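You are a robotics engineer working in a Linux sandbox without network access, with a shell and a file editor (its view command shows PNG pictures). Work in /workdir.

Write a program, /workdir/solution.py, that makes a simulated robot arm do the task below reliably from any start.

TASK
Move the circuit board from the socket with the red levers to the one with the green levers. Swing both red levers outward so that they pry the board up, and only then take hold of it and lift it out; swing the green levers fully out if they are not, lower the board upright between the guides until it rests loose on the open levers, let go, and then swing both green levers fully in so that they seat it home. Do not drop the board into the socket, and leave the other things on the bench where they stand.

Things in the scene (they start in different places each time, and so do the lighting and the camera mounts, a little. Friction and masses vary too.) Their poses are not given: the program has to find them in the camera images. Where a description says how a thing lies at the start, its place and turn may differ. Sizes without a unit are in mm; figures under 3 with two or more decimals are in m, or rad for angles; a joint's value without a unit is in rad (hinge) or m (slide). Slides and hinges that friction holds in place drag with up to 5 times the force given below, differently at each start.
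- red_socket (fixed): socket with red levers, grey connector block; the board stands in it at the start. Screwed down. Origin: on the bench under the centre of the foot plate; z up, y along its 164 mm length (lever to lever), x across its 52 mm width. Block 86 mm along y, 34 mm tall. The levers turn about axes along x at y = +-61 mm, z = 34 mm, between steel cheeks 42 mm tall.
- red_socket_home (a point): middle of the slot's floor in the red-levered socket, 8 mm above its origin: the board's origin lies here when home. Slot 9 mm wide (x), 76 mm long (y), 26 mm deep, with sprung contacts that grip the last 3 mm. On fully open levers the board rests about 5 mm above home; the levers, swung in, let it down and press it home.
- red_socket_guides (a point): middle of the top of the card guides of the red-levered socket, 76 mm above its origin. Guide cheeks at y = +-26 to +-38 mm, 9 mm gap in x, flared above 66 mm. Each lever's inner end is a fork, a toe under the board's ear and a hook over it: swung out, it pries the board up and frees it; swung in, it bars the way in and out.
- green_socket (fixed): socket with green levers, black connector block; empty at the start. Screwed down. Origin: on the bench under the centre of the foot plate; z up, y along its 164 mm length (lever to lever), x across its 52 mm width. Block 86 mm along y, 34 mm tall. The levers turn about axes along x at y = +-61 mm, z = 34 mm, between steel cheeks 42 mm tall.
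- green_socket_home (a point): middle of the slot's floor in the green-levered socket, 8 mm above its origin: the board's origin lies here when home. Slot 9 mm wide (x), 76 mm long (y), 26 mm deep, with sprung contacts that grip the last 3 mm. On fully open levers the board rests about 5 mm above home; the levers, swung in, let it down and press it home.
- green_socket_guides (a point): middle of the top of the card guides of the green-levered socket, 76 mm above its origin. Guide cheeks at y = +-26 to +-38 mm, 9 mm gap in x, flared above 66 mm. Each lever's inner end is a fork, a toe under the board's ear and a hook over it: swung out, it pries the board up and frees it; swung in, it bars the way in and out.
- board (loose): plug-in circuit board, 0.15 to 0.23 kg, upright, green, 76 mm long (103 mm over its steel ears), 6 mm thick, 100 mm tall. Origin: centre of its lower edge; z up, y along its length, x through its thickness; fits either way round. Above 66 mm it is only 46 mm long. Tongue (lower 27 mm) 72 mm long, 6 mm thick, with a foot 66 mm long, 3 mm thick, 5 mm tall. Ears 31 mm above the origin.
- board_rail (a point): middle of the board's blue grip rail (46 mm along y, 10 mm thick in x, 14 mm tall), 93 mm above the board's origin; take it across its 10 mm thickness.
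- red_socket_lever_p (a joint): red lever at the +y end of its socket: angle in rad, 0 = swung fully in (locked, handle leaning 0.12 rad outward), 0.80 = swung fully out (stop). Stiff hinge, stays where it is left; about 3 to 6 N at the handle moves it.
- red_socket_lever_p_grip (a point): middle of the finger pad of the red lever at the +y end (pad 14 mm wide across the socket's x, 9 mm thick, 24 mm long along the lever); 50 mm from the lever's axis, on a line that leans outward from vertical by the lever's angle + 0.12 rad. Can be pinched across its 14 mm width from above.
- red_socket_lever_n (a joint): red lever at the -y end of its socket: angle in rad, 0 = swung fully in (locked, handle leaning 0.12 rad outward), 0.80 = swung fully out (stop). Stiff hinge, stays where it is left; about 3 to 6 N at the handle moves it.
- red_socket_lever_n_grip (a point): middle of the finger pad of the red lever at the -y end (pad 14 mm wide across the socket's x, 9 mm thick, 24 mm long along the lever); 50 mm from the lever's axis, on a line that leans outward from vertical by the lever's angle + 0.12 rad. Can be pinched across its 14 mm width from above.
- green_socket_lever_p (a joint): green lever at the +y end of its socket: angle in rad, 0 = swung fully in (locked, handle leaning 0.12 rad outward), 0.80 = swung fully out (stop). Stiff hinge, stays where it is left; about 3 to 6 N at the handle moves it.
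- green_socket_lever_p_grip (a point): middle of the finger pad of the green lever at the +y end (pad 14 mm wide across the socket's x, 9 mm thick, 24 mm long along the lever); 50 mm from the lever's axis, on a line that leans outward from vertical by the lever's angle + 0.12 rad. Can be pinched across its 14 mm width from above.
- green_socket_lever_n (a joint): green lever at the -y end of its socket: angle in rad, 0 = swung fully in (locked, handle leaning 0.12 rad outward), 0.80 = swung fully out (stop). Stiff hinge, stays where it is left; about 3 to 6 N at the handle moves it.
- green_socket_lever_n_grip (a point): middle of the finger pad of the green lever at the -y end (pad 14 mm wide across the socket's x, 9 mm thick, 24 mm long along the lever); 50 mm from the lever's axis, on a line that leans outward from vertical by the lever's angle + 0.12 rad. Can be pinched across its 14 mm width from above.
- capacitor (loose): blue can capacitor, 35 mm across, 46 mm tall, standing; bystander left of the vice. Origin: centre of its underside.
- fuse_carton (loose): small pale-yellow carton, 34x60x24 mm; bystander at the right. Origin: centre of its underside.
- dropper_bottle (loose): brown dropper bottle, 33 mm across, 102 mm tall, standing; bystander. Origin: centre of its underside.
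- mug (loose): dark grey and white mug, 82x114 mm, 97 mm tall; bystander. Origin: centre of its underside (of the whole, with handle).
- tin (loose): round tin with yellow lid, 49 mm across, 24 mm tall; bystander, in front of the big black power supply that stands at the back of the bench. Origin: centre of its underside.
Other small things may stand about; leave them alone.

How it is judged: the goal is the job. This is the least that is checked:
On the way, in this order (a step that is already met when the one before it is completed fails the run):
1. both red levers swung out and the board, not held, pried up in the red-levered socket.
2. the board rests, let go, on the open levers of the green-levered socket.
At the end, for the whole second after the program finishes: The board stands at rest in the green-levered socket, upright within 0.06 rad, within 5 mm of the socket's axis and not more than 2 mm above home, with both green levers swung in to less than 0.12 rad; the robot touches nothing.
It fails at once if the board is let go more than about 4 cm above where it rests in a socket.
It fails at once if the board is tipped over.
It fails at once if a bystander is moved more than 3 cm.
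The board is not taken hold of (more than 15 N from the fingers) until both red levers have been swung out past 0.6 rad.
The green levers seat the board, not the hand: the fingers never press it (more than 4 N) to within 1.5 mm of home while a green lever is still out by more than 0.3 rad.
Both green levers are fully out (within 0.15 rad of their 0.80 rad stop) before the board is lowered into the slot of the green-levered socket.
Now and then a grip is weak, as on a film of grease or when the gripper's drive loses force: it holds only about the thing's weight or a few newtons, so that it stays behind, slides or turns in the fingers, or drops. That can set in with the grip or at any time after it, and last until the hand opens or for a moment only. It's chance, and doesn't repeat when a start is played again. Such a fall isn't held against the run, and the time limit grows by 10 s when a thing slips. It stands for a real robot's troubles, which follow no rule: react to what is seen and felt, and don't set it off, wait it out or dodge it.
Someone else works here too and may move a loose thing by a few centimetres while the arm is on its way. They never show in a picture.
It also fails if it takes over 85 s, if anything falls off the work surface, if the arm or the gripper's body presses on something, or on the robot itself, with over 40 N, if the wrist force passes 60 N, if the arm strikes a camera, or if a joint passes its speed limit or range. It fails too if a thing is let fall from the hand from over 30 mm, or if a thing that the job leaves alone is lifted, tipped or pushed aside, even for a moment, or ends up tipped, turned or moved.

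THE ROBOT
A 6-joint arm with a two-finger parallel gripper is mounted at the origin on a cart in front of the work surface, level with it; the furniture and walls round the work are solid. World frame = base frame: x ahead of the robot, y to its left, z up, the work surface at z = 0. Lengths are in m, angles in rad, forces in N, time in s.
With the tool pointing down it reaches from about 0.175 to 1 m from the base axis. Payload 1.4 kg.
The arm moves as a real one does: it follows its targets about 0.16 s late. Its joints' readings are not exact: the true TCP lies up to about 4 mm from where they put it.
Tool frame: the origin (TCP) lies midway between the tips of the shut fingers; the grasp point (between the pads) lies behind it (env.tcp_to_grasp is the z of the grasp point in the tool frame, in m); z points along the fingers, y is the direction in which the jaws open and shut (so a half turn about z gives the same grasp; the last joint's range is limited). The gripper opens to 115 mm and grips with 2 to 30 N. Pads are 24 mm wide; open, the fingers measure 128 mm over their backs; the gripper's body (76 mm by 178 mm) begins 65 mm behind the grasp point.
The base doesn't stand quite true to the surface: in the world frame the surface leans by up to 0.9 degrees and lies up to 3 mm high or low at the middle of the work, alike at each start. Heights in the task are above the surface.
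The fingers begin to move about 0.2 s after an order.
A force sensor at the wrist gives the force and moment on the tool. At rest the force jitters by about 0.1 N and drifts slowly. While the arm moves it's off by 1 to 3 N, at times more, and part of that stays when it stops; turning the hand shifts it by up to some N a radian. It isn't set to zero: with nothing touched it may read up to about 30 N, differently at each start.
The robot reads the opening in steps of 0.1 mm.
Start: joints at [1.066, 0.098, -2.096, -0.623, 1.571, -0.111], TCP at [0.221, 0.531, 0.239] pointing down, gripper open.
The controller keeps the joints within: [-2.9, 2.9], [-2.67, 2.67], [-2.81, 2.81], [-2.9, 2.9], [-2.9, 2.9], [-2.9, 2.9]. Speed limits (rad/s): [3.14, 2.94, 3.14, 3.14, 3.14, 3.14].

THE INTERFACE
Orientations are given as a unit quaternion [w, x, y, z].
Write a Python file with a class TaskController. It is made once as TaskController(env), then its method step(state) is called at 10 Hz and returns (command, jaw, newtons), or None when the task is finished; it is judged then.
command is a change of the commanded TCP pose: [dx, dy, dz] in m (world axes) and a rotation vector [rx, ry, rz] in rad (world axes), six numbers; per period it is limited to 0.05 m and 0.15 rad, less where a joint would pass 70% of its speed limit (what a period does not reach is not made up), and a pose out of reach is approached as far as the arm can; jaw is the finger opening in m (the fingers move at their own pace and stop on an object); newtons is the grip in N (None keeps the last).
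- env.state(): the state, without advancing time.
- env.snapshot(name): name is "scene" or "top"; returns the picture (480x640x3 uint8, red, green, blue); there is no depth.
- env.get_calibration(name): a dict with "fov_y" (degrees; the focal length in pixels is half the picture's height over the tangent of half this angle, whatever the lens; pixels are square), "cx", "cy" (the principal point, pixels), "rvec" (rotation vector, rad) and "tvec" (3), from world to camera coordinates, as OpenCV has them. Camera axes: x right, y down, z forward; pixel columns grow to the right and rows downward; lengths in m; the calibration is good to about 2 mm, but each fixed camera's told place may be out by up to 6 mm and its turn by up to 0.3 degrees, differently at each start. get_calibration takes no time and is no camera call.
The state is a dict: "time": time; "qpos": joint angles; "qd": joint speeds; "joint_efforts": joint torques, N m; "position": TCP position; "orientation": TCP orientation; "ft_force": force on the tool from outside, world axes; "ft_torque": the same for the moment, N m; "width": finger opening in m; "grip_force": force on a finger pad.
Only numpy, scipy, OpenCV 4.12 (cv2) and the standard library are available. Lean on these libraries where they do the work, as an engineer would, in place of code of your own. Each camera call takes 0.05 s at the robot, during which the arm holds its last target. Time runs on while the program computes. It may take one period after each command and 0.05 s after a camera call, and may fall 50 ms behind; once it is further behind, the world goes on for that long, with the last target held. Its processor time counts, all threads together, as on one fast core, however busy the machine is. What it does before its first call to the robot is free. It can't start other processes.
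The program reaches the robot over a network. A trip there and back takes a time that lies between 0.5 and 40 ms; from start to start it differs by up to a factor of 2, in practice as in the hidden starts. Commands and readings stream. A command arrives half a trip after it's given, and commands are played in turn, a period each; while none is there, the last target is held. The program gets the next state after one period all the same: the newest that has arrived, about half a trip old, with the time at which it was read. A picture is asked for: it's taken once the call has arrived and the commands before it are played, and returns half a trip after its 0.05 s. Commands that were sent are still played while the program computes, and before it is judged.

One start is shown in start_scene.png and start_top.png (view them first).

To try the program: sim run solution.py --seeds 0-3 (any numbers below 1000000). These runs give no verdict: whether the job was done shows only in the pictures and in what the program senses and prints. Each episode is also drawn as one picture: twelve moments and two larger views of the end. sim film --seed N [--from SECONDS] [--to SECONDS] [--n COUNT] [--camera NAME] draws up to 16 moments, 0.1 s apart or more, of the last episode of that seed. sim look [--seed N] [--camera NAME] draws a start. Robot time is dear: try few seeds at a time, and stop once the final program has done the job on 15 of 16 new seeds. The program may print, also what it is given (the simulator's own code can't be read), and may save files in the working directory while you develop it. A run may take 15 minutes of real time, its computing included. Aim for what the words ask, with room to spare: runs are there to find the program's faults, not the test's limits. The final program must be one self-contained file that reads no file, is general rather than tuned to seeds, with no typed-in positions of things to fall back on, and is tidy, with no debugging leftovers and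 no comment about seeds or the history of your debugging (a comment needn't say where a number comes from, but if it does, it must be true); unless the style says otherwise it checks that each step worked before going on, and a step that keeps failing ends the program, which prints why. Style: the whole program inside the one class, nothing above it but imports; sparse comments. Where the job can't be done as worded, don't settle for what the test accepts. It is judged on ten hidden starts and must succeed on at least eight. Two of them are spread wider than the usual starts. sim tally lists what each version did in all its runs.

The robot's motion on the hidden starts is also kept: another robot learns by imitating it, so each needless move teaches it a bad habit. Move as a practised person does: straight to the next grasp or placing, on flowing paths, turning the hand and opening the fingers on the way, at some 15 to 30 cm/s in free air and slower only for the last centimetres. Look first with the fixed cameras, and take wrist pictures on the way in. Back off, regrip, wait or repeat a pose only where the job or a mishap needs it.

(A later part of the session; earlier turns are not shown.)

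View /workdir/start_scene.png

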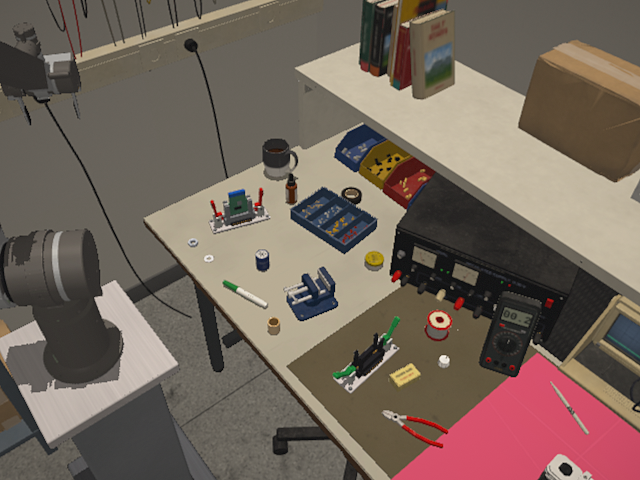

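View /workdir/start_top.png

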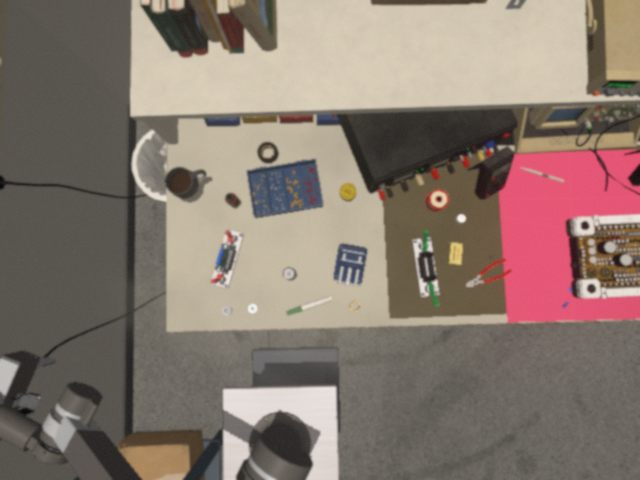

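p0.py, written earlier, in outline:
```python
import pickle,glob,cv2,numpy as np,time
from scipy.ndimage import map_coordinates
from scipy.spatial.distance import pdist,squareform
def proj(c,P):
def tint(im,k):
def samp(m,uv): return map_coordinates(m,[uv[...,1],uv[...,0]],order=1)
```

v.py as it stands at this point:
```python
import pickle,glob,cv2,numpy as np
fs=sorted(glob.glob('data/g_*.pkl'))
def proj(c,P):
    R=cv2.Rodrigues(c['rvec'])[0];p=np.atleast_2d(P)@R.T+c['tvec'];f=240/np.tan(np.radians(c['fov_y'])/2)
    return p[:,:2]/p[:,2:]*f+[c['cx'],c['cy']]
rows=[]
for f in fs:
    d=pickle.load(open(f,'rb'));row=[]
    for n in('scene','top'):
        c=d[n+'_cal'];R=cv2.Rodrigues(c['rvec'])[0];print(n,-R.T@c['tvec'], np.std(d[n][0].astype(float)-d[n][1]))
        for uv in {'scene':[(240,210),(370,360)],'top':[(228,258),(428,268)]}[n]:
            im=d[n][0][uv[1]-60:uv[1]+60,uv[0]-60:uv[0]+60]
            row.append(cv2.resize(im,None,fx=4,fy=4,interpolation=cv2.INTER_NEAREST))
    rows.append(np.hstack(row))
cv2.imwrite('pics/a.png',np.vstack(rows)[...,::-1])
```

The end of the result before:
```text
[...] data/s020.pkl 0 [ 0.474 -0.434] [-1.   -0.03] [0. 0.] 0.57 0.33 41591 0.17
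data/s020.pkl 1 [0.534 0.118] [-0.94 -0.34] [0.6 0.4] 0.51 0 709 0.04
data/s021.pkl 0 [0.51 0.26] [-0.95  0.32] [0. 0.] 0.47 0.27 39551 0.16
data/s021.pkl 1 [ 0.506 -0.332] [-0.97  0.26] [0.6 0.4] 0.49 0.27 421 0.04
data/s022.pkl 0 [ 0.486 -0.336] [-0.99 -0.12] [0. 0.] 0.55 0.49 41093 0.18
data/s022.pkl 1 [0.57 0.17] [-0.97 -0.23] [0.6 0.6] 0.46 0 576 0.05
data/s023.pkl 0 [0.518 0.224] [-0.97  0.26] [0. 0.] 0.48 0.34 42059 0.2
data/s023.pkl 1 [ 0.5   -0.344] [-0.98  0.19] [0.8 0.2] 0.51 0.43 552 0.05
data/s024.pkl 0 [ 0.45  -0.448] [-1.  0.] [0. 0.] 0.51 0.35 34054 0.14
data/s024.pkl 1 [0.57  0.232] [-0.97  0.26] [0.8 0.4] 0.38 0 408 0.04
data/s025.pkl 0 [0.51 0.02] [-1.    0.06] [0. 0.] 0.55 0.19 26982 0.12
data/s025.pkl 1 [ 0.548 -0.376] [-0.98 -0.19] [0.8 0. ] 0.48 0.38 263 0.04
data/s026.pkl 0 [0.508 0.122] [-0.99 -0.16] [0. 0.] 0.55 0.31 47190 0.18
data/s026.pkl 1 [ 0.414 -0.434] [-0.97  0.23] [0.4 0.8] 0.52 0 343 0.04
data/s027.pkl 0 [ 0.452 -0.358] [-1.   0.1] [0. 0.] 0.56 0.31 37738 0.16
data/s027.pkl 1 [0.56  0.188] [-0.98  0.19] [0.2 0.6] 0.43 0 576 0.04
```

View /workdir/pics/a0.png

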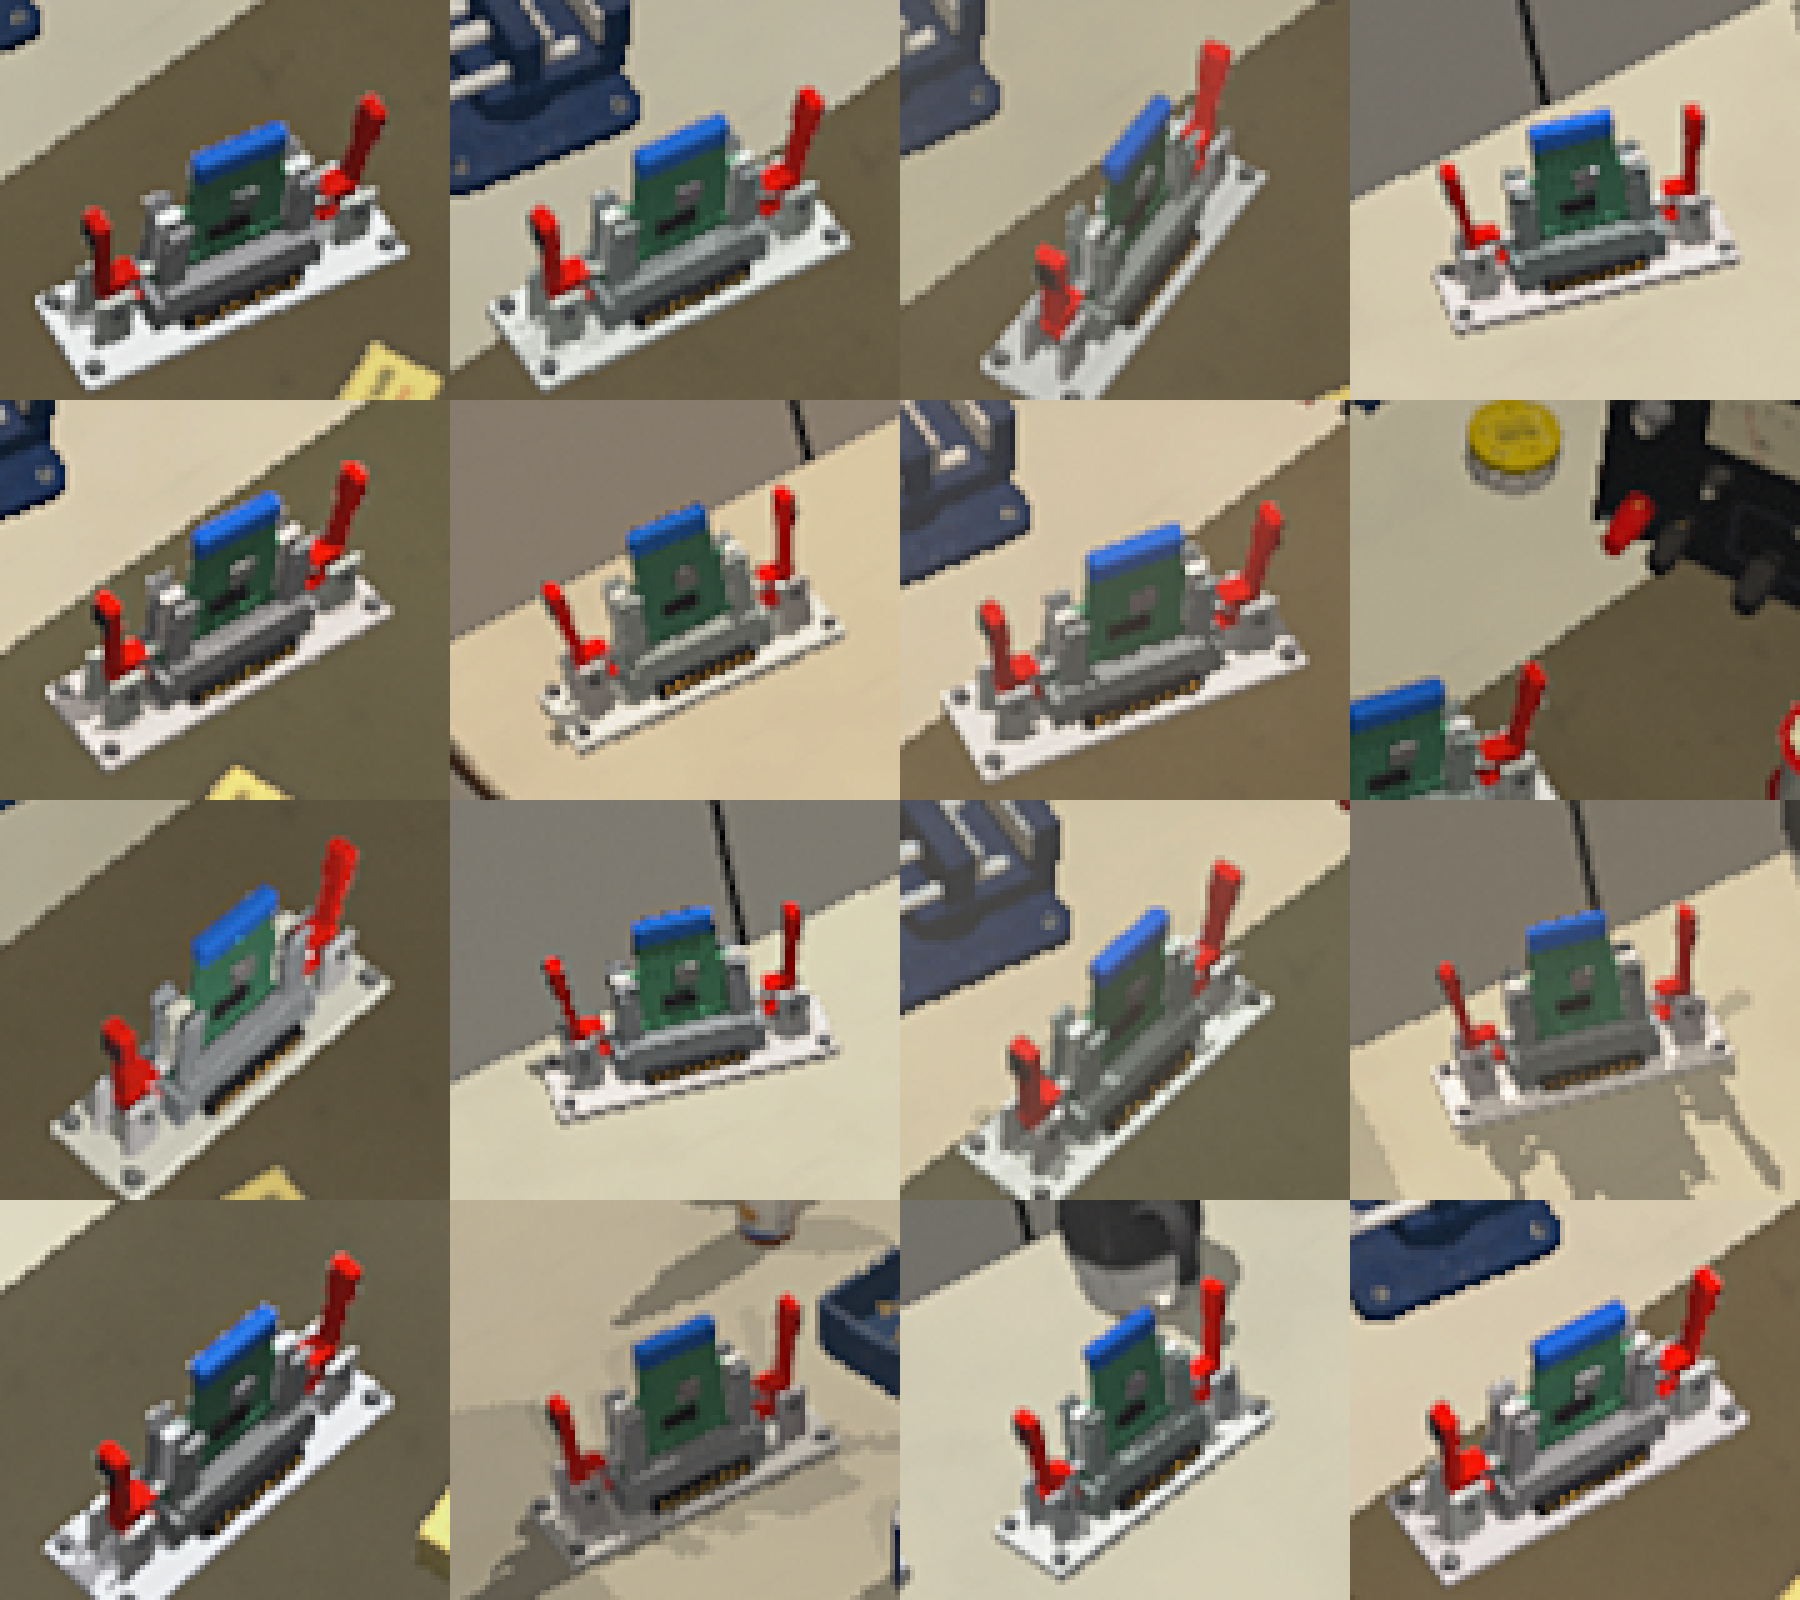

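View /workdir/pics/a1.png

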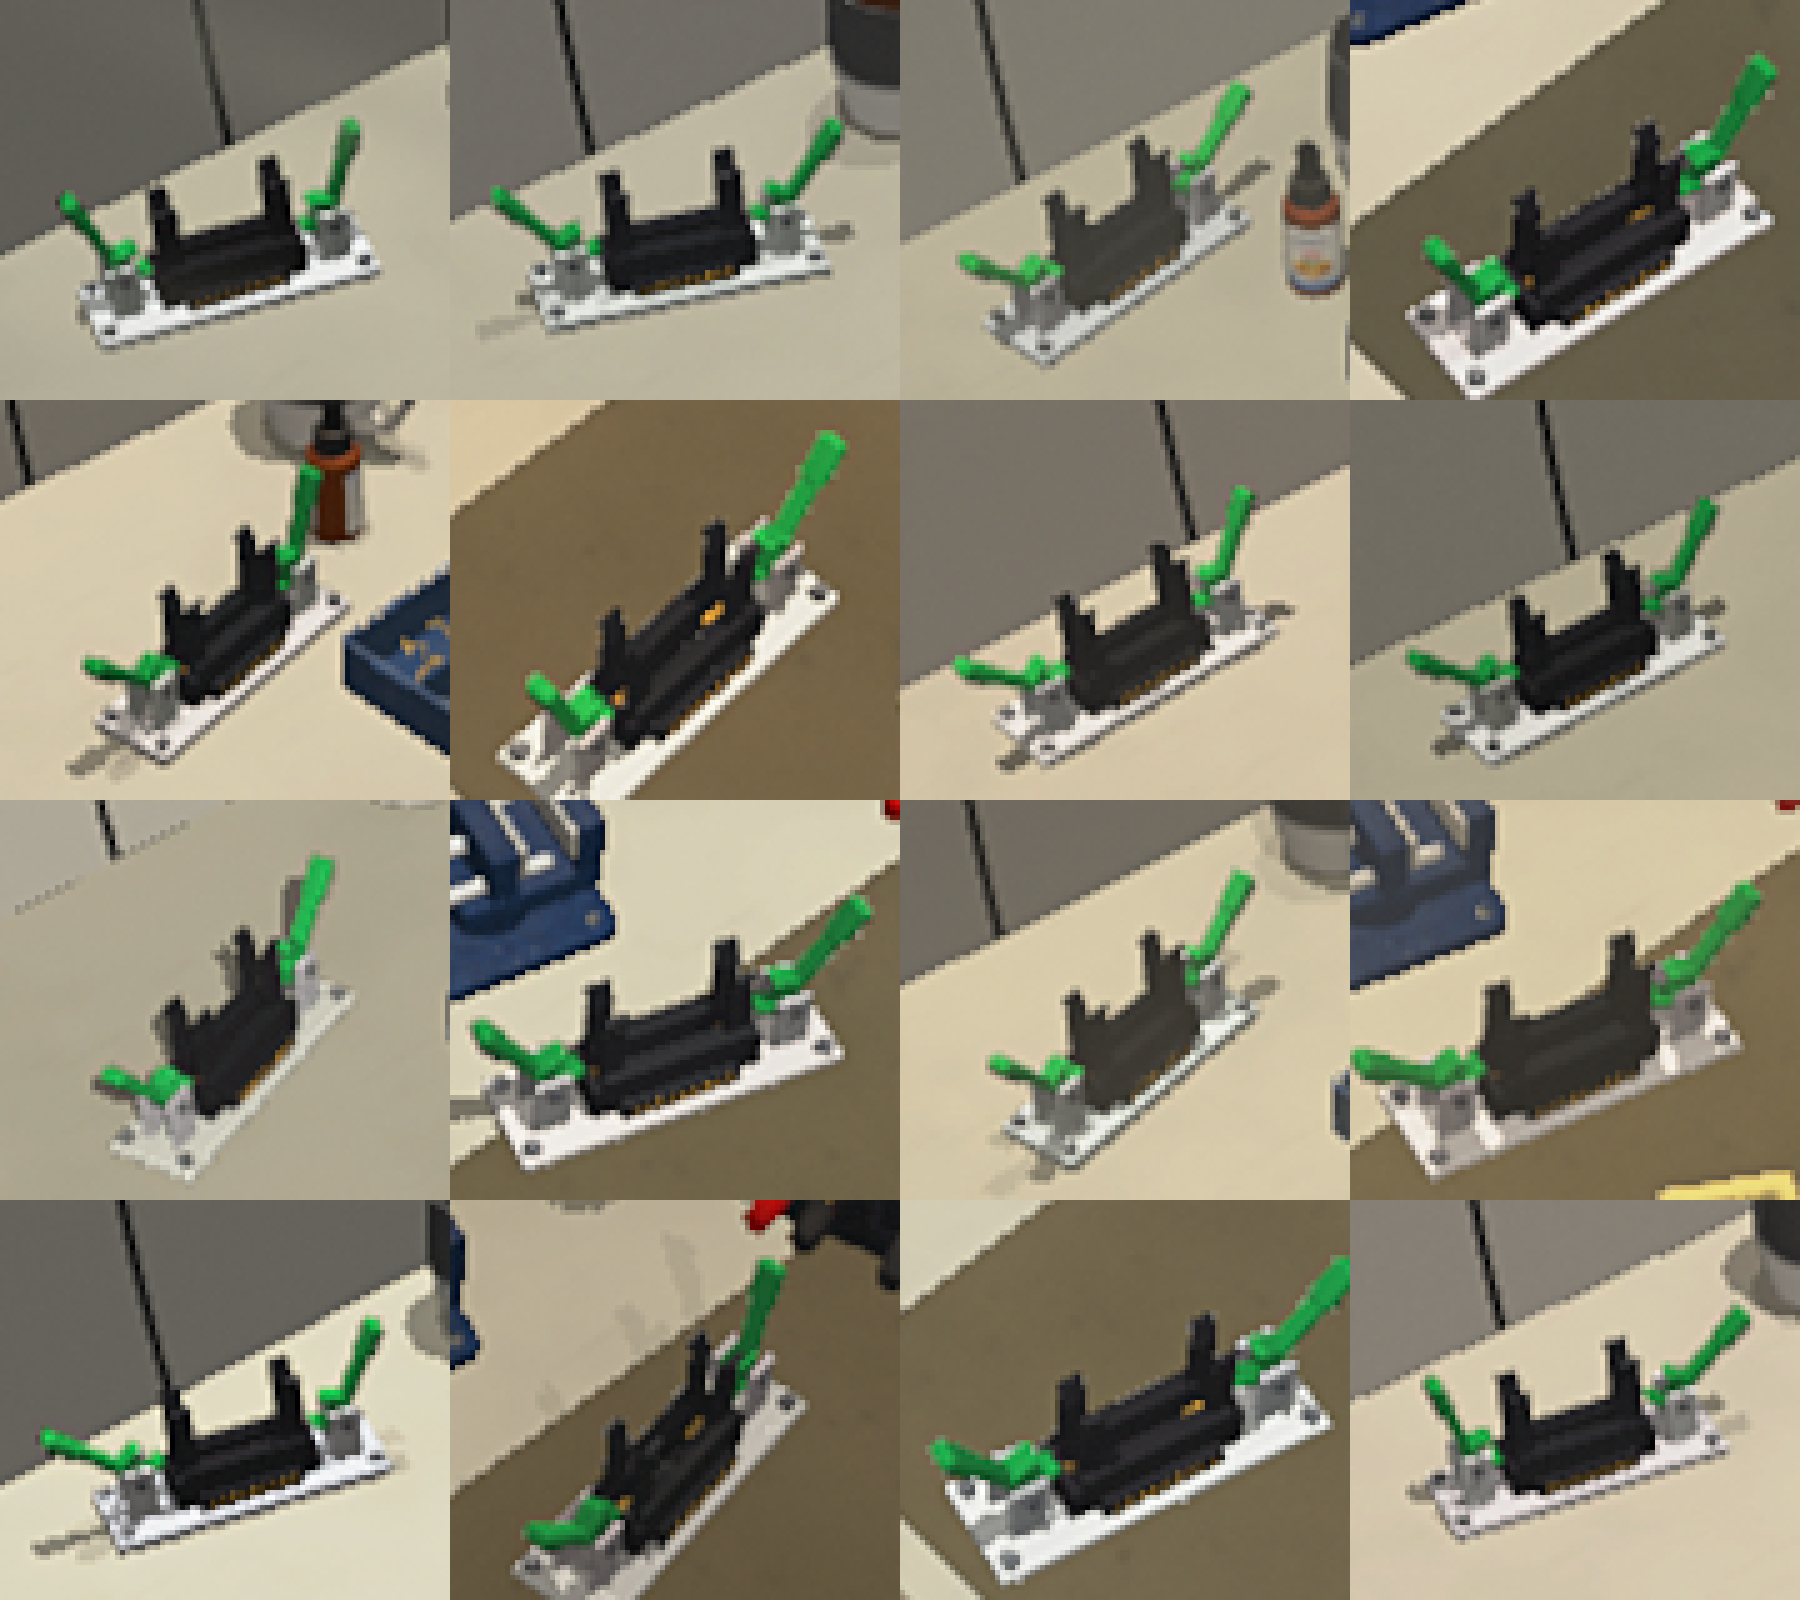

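```bash
cd /workdir; cat > p1.py <<'E'
import os;os.environ['OPENBLAS_NUM_THREADS']='1'
from p0 import *
cv2.setNumThreads(1)
import scipy.sparse as sp
S0=dict(pt=4,bw=12,gw=9,fi=7,fo=12,ci=8,co=12,cy=9,aw=5,at=3,hw=6,h0=-13,h1=4,h2=6,h3=12,tw=6,t0=-17,t1=5,t2=-5,t3=2,sx=18,sy=74,sr=3.5,sh=6,bz=34)
C=np.array([[i,j,k] for i in(0,1) for j in(0,1) for k in(0,1)])
F=np.array([[0,1,3,2],[4,5,7,6],[0,1,5,4],[2,3,7,6],[0,2,6,4],[1,3,7,5]])
def Rz(a):return cv2.Rodrigues(np.array([0,0,a*1.]))[0]
def parts(S,eye,ang,board):
    sx,sy=np.sign(eye[:2]);L=[];I=np.eye(3)
    def box(m,x,y,z,R=I,o=0):
        L.append((m,np.sort([x,y,z],1),R,o))
    def end(s):
        a=ang[int(s<0)]+.12;R=np.array([[1,0,0],[0,s*np.cos(a),s*np.sin(a)],[0,-np.sin(a),np.cos(a)]]);o=np.array([0,s*61,34])
        y=(s*61-S['cy'],s*61+S['cy'])
        box(1,(-sx*S['ci'],-sx*S['co']),y,(S['pt'],42))
        m=2+(s<0)
        box(m,(-S['tw'],S['tw']),(S['t0'],S['t1']),(S['t2'],S['t3']),R,o)
        box(m,(-S['hw'],S['hw']),(S['h0'],S['h1']),(S['h2'],S['h3']),R,o)
        box(m,(-S['aw'],S['aw']),(-S['at'],S['at']),(0,38),R,o)
        box(m,(-7,7),(-4.5,4.5),(38,62),R,o)
        box(1,(sx*S['ci'],sx*S['co']),y,(S['pt'],42))
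    def guides(s):
        for e in(-sy,sy):
            box(4,(s*4.5,s*S['gw']),(e*26,e*38),(34,66));box(4,(s*S['fi'],s*S['fo']),(e*26,e*38),(66,76))
    box(0,(-26,26),(-82,82),(0,S['pt']))
    for a in(-1,1):
        for b in(-1,1): box(7,(a*S['sx']-S['sr'],a*S['sx']+S['sr']),(b*S['sy']-S['sr'],b*S['sy']+S['sr']),(S['pt'],S['sh']))
    end(-sy);box(4,(-S['bw'],S['bw']),(-43,43),(S['pt'],S['bz']));box(8,(-4.5,4.5),(-38,38),(33.9,34));guides(-sx)
    if board is not None:
        box(5,(-3,3),(-38,38),(34,board+66));box(5,(-3,3),(-23,23),(board+66,board+86));box(6,(-5,5),(-23,23),(board+86,board+100))
    guides(sx);end(sy)
    return L
K=4
def labels(S,cal,roi,pos,yaw,ang,board):
    Rc=cv2.Rodrigues(cal['rvec'])[0];R=Rc@Rz(yaw);t=(Rc@pos+cal['tvec'])*1000;eye=-R.T@t;f=240/np.tan(np.radians(cal['fov_y'])/2)
    im=np.zeros((roi[3]*K,roi[2]*K),np.uint8)
    for m,b,Q,o in parts(S,eye,ang,board):
        p=((b[:,0]+C*(b[:,1]-b[:,0]))@Q.T+o)@R.T+t
        uv=np.round(((p[:,:2]/p[:,2:]*f+[cal['cx']-roi[0]+.5,cal['cy']-roi[1]+.5])*K-.5)*16).astype(np.int32)
        e=Q.T@(eye-o)
        for a in range(3):
            if not b[a,0]<=e[a]<=b[a,1]: cv2.fillConvexPoly(im,uv[F[2*a+int(e[a]>b[a,1])]],int(1+3*m+a),8,4)
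    return im
BL={'scene':.6,'top':1.2}
class View:
    def __init__(s,d,n,c):
        s.cal=d[n+'_cal'];s.n=n;x,y=proj(s.cal,c+[0,0,.04]).astype(int);s.roi=(x-52,y-52,104,104)
        s.im=d[n][0][y-52:y+52,x-52:x+52].astype(np.float32)
        s.sig=BL[n]
        if n=='scene': s.im=cv2.GaussianBlur(s.im,(0,0),.6);s.sig=.75
    def down(s,a): return cv2.GaussianBlur(cv2.resize(a,(104,104),interpolation=cv2.INTER_AREA).astype(np.float32),(0,0),s.sig)
    def colours(s,lab):
        ids=np.flatnonzero(np.bincount(lab.ravel()))
        A=np.stack([s.down((lab==i).astype(np.uint8)*255)/255 for i in ids],-1)
        w=cv2.erode((A[...,0]>.97).astype(np.float32),np.ones((3,3)))
        s.mask=cv2.erode(w,np.ones((3,3)))==0
        s.bg=cv2.GaussianBlur(s.im*w[...,None],(0,0),2)/(cv2.GaussianBlur(w,(0,0),2)[...,None]+1e-9)
        B=A[s.mask][:,1:];y=(s.im-A[...,:1]*s.bg)[s.mask];pr=B.T@s.im[s.mask]/B.sum(0)[:,None]
        s.lut=np.zeros((256,4),np.uint8);s.lut[0,3]=255
        s.lut[ids[1:],:3]=np.clip(np.linalg.solve(B.T@B+.3*np.eye(len(ids)-1),B.T@y+.3*pr),0,255)
    def draw(s,lab):
        r=s.down(s.lut.view(np.uint32)[:,0].take(lab)[...,None].view(np.uint8));return r[...,:3]+r[...,3:]/255*s.bg
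    def res(s,lab):
        r=(s.draw(lab)-s.im)[s.mask];return (r-.6*r.mean(1,keepdims=True))
def lab_of(S,v,p,board):
    o=0 if v.n=='scene' else 2
    return labels(S,v.cal,v.roi,np.array([p[o],p[o+1],0]),p[4],p[5:7],board)
def fit(S,V,p,board,it=10):
    h=np.array([.001]*4+[.012,.03,.03])
    for i in range(it):
        for v in V:v.colours(lab_of(S,v,p,board))
        f=lambda p:np.vstack([v.res(lab_of(S,v,p,board)) for v in V])
        r=f(p);w=np.repeat(1/np.sqrt(1+(r**2).sum(1)/(40 if i<it/2 else 20)**2),3)
        J=np.stack([(f(p+e)-f(p-e)).ravel()/2 for e in np.diag(h)],1)
        dp=-np.linalg.lstsq(J*w[:,None],r.ravel()*w,rcond=None)[0];p=p+1.4*dp*h
    return p,np.sqrt((r**2).mean()),abs(dp).max()
def init(a):
    f,k=a;d=pickle.load(open(f,'rb'));c,u,an,*_=coarse(d,k)
    return [[View(d,n,c) for n in('scene','top')],np.r_[c[:2],c[:2],np.arctan2(u[1],u[0])-np.pi/2,an],None if k else 8]
def work(a):
    S,(V,p,b),it=a;p,e,dp=fit(S,V,p,b,it)
    f=lambda S,p:np.vstack([v.res(lab_of(S,v,p,b)) for v in V])
    r=f(S,p);w=np.repeat(1/np.sqrt(1+(r**2).sum(1)/400),3)
    J=np.stack([(f({**S,k:S[k]+.8},p)-f({**S,k:S[k]-.8},p)).ravel()/1.6 for k in S],1)*w[:,None]
    return p,e,dp,J.T@J,J.T@(r.ravel()*w)
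if __name__=='__main__':
    from multiprocessing import Pool
    P=Pool(4);jobs=[(f,k) for f in sorted(glob.glob('data/s*')) for k in(0,1) if not('019' in f and k==0)]
    D=P.map(init,jobs);S=dict(S0)
    for it in range(14):
        R=P.map(work,[(S,x,14 if it==0 else 3) for x in D])
        for x,r in zip(D,R):x[1]=r[0]
        H=sum(r[3] for r in R);ds=-np.linalg.solve(H+1e3*np.eye(len(S)),sum(r[4] for r in R))
        for k,v in zip(S,ds):S[k]+=float(np.clip(1.5*v,-1,1))
        print(np.mean([r[1] for r in R]))
    print({k:round(v,1) for k,v in S.items()})
    for j,r in zip(jobs,R):p=r[0];print(j,(p[2:4]*1e3).round(1),((p[:2]-p[2:4])*1e3).round(1),p[4:].round(3),round(r[1],1),round(r[2],2))
    rows=[]
    for V,p,b in D[26:32]:
        row=[]
        for v in V:l=lab_of(S,v,p,b);v.colours(l);row+=[v.im,v.draw(l)]
        rows.append(np.hstack(row)[10:-10])
    cv2.imwrite('pics/a.png',cv2.resize(np.vstack(rows),None,fx=4,fy=4,interpolation=2)[...,::-1].clip(0,255).astype(np.uint8))
E
time python3 p1.py
```

View /workdir/pics/a.png

```text
9.9669075
9.193372
8.697517
8.433475
8.285386
8.213895
8.178242
8.156034
8.140829
8.127681
8.120987
8.108709
8.110105
8.099282
{'pt': 9.4, 'bw': 17.9, 'gw': 8.6, 'fi': 8.0, 'fo': 11.6, 'ci': 6.5, 'co': 10.1, 'cy': 9.0, 'aw': 4.5, 'at': 2.6, 'hw': 6.0, 'h0': -15.4, 'h1': -0.9, 'h2': 7.8, 'h3': 12.7, 'tw': 5.2, 't0': -14.6, 't1': 1.8, 't2': -9.7, 't3': -4.6, 'sx': 18.7, 'sy': 75.1, 'sr': 3.2, 'sh': 12.8, 'bz': 31.6}
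('data/s000.pkl', 0) [ 457.  -369.4] [-4. -1.] [-4.652e+00  3.000e-03 -1.000e-02] 8.9 0.06
('data/s000.pkl', 1) [575.3 176.8] [-2.6  2.5] [1.341 0.711 0.203] 8.0 0.09
('data/s001.pkl', 0) [ 476.6 -405.6] [  2.6 -12.7] [-4.399  0.006 -0.012] 9.0 0.14
('data/s001.pkl', 1) [555.2 281. ] [ 7.8 -2.7] [1.509 0.626 0.558] 7.3 0.09
('data/s002.pkl', 0) [497.4 143.5] [-4.1  4. ] [ 1.228e+00 -1.000e-03 -2.000e-03] 7.2 0.05
('data/s002.pkl', 1) [ 502.6 -337. ] [-7.3 -5. ] [-4.556  0.572  0.45 ] 8.2 0.05
('data/s003.pkl', 0) [482.6 252.3] [-7.5  6.6] [ 1.291e+00  1.000e-03 -1.400e-02] 9.1 0.05
('data/s003.pkl', 1) [ 499.4 -344.7] [-10.6   0.4] [1.261 0.655 0.546] 9.3 0.1
('data/s004.pkl', 0) [575.  224.8] [-3.4  2.2] [ 1.279 -0.005 -0.018] 7.3 0.05
('data/s004.pkl', 1) [ 478.5 -390.9] [-1.8 -8.1] [1.343 0.466 0.255] 7.9 0.14
('data/s005.pkl', 0) [ 480.9 -423.1] [-1.7 -6.7] [ 1.424  0.004 -0.019] 9.6 0.05
('data/s005.pkl', 1) [588.5 241.7] [-3.2  1.3] [1.256 0.365 0.198] 8.7 0.07
('data/s006.pkl', 0) [479.5 225.5] [1.7 8. ] [ 1.492  0.004 -0.011] 7.4 0.05
('data/s006.pkl', 1) [ 451.2 -364.6] [-0.2  1.6] [1.458 0.689 0.411] 7.7 0.09
('data/s007.pkl', 0) [ 490.3 -339.1] [-10.3  -5.4] [ 1.379  0.005 -0.024] 8.9 0.07
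('data/s007.pkl', 1) [560.9 256.4] [-2.8  0.9] [-4.482  0.236  0.599] 8.2 0.07
('data/s008.pkl', 0) [491.2 225.1] [ 5.4 -1. ] [-4.504  0.005 -0.007] 8.5 0.09
('data/s008.pkl', 1) [ 454.9 -374.6] [ 4.7 -5.5] [1.484 0.315 0.143] 8.1 0.09
('data/s009.pkl', 0) [ 503.8 -334.9] [-10.6  -1.5] [-4.518  0.01  -0.011] 10.6 0.13
('data/s009.pkl', 1) [510.5 160.3] [-8.6  7.1] [-4.418  0.643  0.257] 8.1 0.07
('data/s010.pkl', 0) [523.8 104.9] [4.6 5.5] [ 1.326e+00  1.000e-03 -1.100e-02] 5.9 0.05
('data/s010.pkl', 1) [ 480.5 -423.1] [ 1.1 -4.3] [-4.475  0.507  0.245] 8.1 0.09
('data/s011.pkl', 0) [500.8 254.3] [-2.5 -4. ] [ 1.239 -0.014 -0.012] 7.1 0.08
('data/s011.pkl', 1) [ 475.7 -337.9] [-4.  -7.3] [1.314 0.687 0.369] 7.5 0.12
('data/s012.pkl', 0) [ 502.8 -410.3] [ -1.8 -13.1] [ 1.348  0.002 -0.016] 9.0 0.03
('data/s012.pkl', 1) [526.4 217.4] [-1.3 -9. ] [1.305 0.224 0.159] 7.6 0.09
('data/s013.pkl', 0) [ 485.6 -334.4] [-7.6 -6.3] [ 1.403  0.009 -0.015] 8.8 0.08
('data/s013.pkl', 1) [574.4 199.9] [-3.9 -1. ] [1.226 0.453 0.501] 6.6 0.08
('data/s014.pkl', 0) [ 509.6 -359. ] [-2.2 -4.1] [-4.459  0.005 -0.01 ] 8.2 0.08
('data/s014.pkl', 1) [582.2 218.2] [2.2 5.2] [-4.551  0.623  0.759] 6.4 0.17
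('data/s015.pkl', 0) [519.2 186.2] [ 3.8 -3. ] [ 1.254  0.002 -0.015] 7.8 0.07
('data/s015.pkl', 1) [ 435.5 -396.7] [ -2.7 -10.7] [1.462 0.263 0.312] 8.1 0.05
('data/s016.pkl', 0) [ 519.7 -381.9] [1.9 3.3] [ 1.465  0.    -0.018] 9.5 0.03
('data/s016.pkl', 1) [584.3 108.7] [7.  8.2] [-4.46   0.653  0.232] 8.5 0.05
('data/s017.pkl', 0) [434.8 211.4] [3.  0.9] [ 1.485 -0.003 -0.016] 7.8 0.06
('data/s017.pkl', 1) [ 433.4 -435.2] [ 3.9 -6.2] [-4.632  0.264  0.531] 8.6 0.2
('data/s018.pkl', 0) [ 505.9 -346.8] [ -2.4 -13.7] [ 1.28   0.002 -0.023] 8.2 0.1
('data/s018.pkl', 1) [499.6 241.4] [ 2.9 -5.4] [-4.656  0.673  0.343] 7.9 0.06
('data/s019.pkl', 1) [539.4 226. ] [-14.4  -8.2] [1.606 0.634 0.489] 7.0 0.07
('data/s020.pkl', 0) [ 475.4 -430.4] [-0.5 -1.5] [-4.698e+00  8.000e-03  2.000e-03] 8.5 0.11
('data/s020.pkl', 1) [525.5 113.7] [4.3 1.8] [-4.366  0.542  0.61 ] 7.6 0.16
('data/s021.pkl', 0) [511.  257.4] [0.6 6. ] [ 1.289  0.01  -0.007] 7.6 0.03
('data/s021.pkl', 1) [ 498.9 -329.1] [-1.4 -4.1] [1.304 0.429 0.467] 8.8 0.53
('data/s022.pkl', 0) [ 489.  -336.2] [-9.4 -4.6] [-4.608 -0.007 -0.008] 8.2 0.07
('data/s022.pkl', 1) [573.  168.3] [-7.4 -1.8] [-4.474  0.574  0.679] 6.9 0.07
('data/s023.pkl', 0) [518.8 218.3] [-2.8  6.7] [ 1.302  0.003 -0.022] 6.5 0.06
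('data/s023.pkl', 1) [ 495.8 -343. ] [-3.7 -1.4] [1.374 0.662 0.434] 7.2 0.1
('data/s024.pkl', 0) [ 449.2 -439.4] [ -4.7 -14. ] [ 1.578  0.002 -0.026] 9.6 0.05
('data/s024.pkl', 1) [567.2 230.9] [ -3.3 -12.1] [1.286 0.712 0.279] 8.7 0.11
('data/s025.pkl', 0) [505.1  20. ] [ 0.1 -8.7] [ 1.482 -0.004  0.07 ] 7.6 0.05
('data/s025.pkl', 1) [ 539.9 -372.4] [ -4.  -11.8] [-4.511  0.619  0.093] 6.7 0.07
('data/s026.pkl', 0) [508.8 117.9] [-4.2 -0.3] [-4.561  0.02  -0.007] 9.0 0.1
('data/s026.pkl', 1) [ 422.5 -432.6] [-3.2 -5.4] [1.341 0.487 0.553] 8.6 0.09
('data/s027.pkl', 0) [ 457.  -356.6] [-7.5  0. ] [ 1.449e+00 -1.000e-03 -1.800e-02] 10.7 0.04
('data/s027.pkl', 1) [556.2 186.9] [-1.4  3.8] [1.367 0.136 0.717] 7.1 0.16

real	1m48.865s
user	6m38.954s
sys	0m1.331s
```

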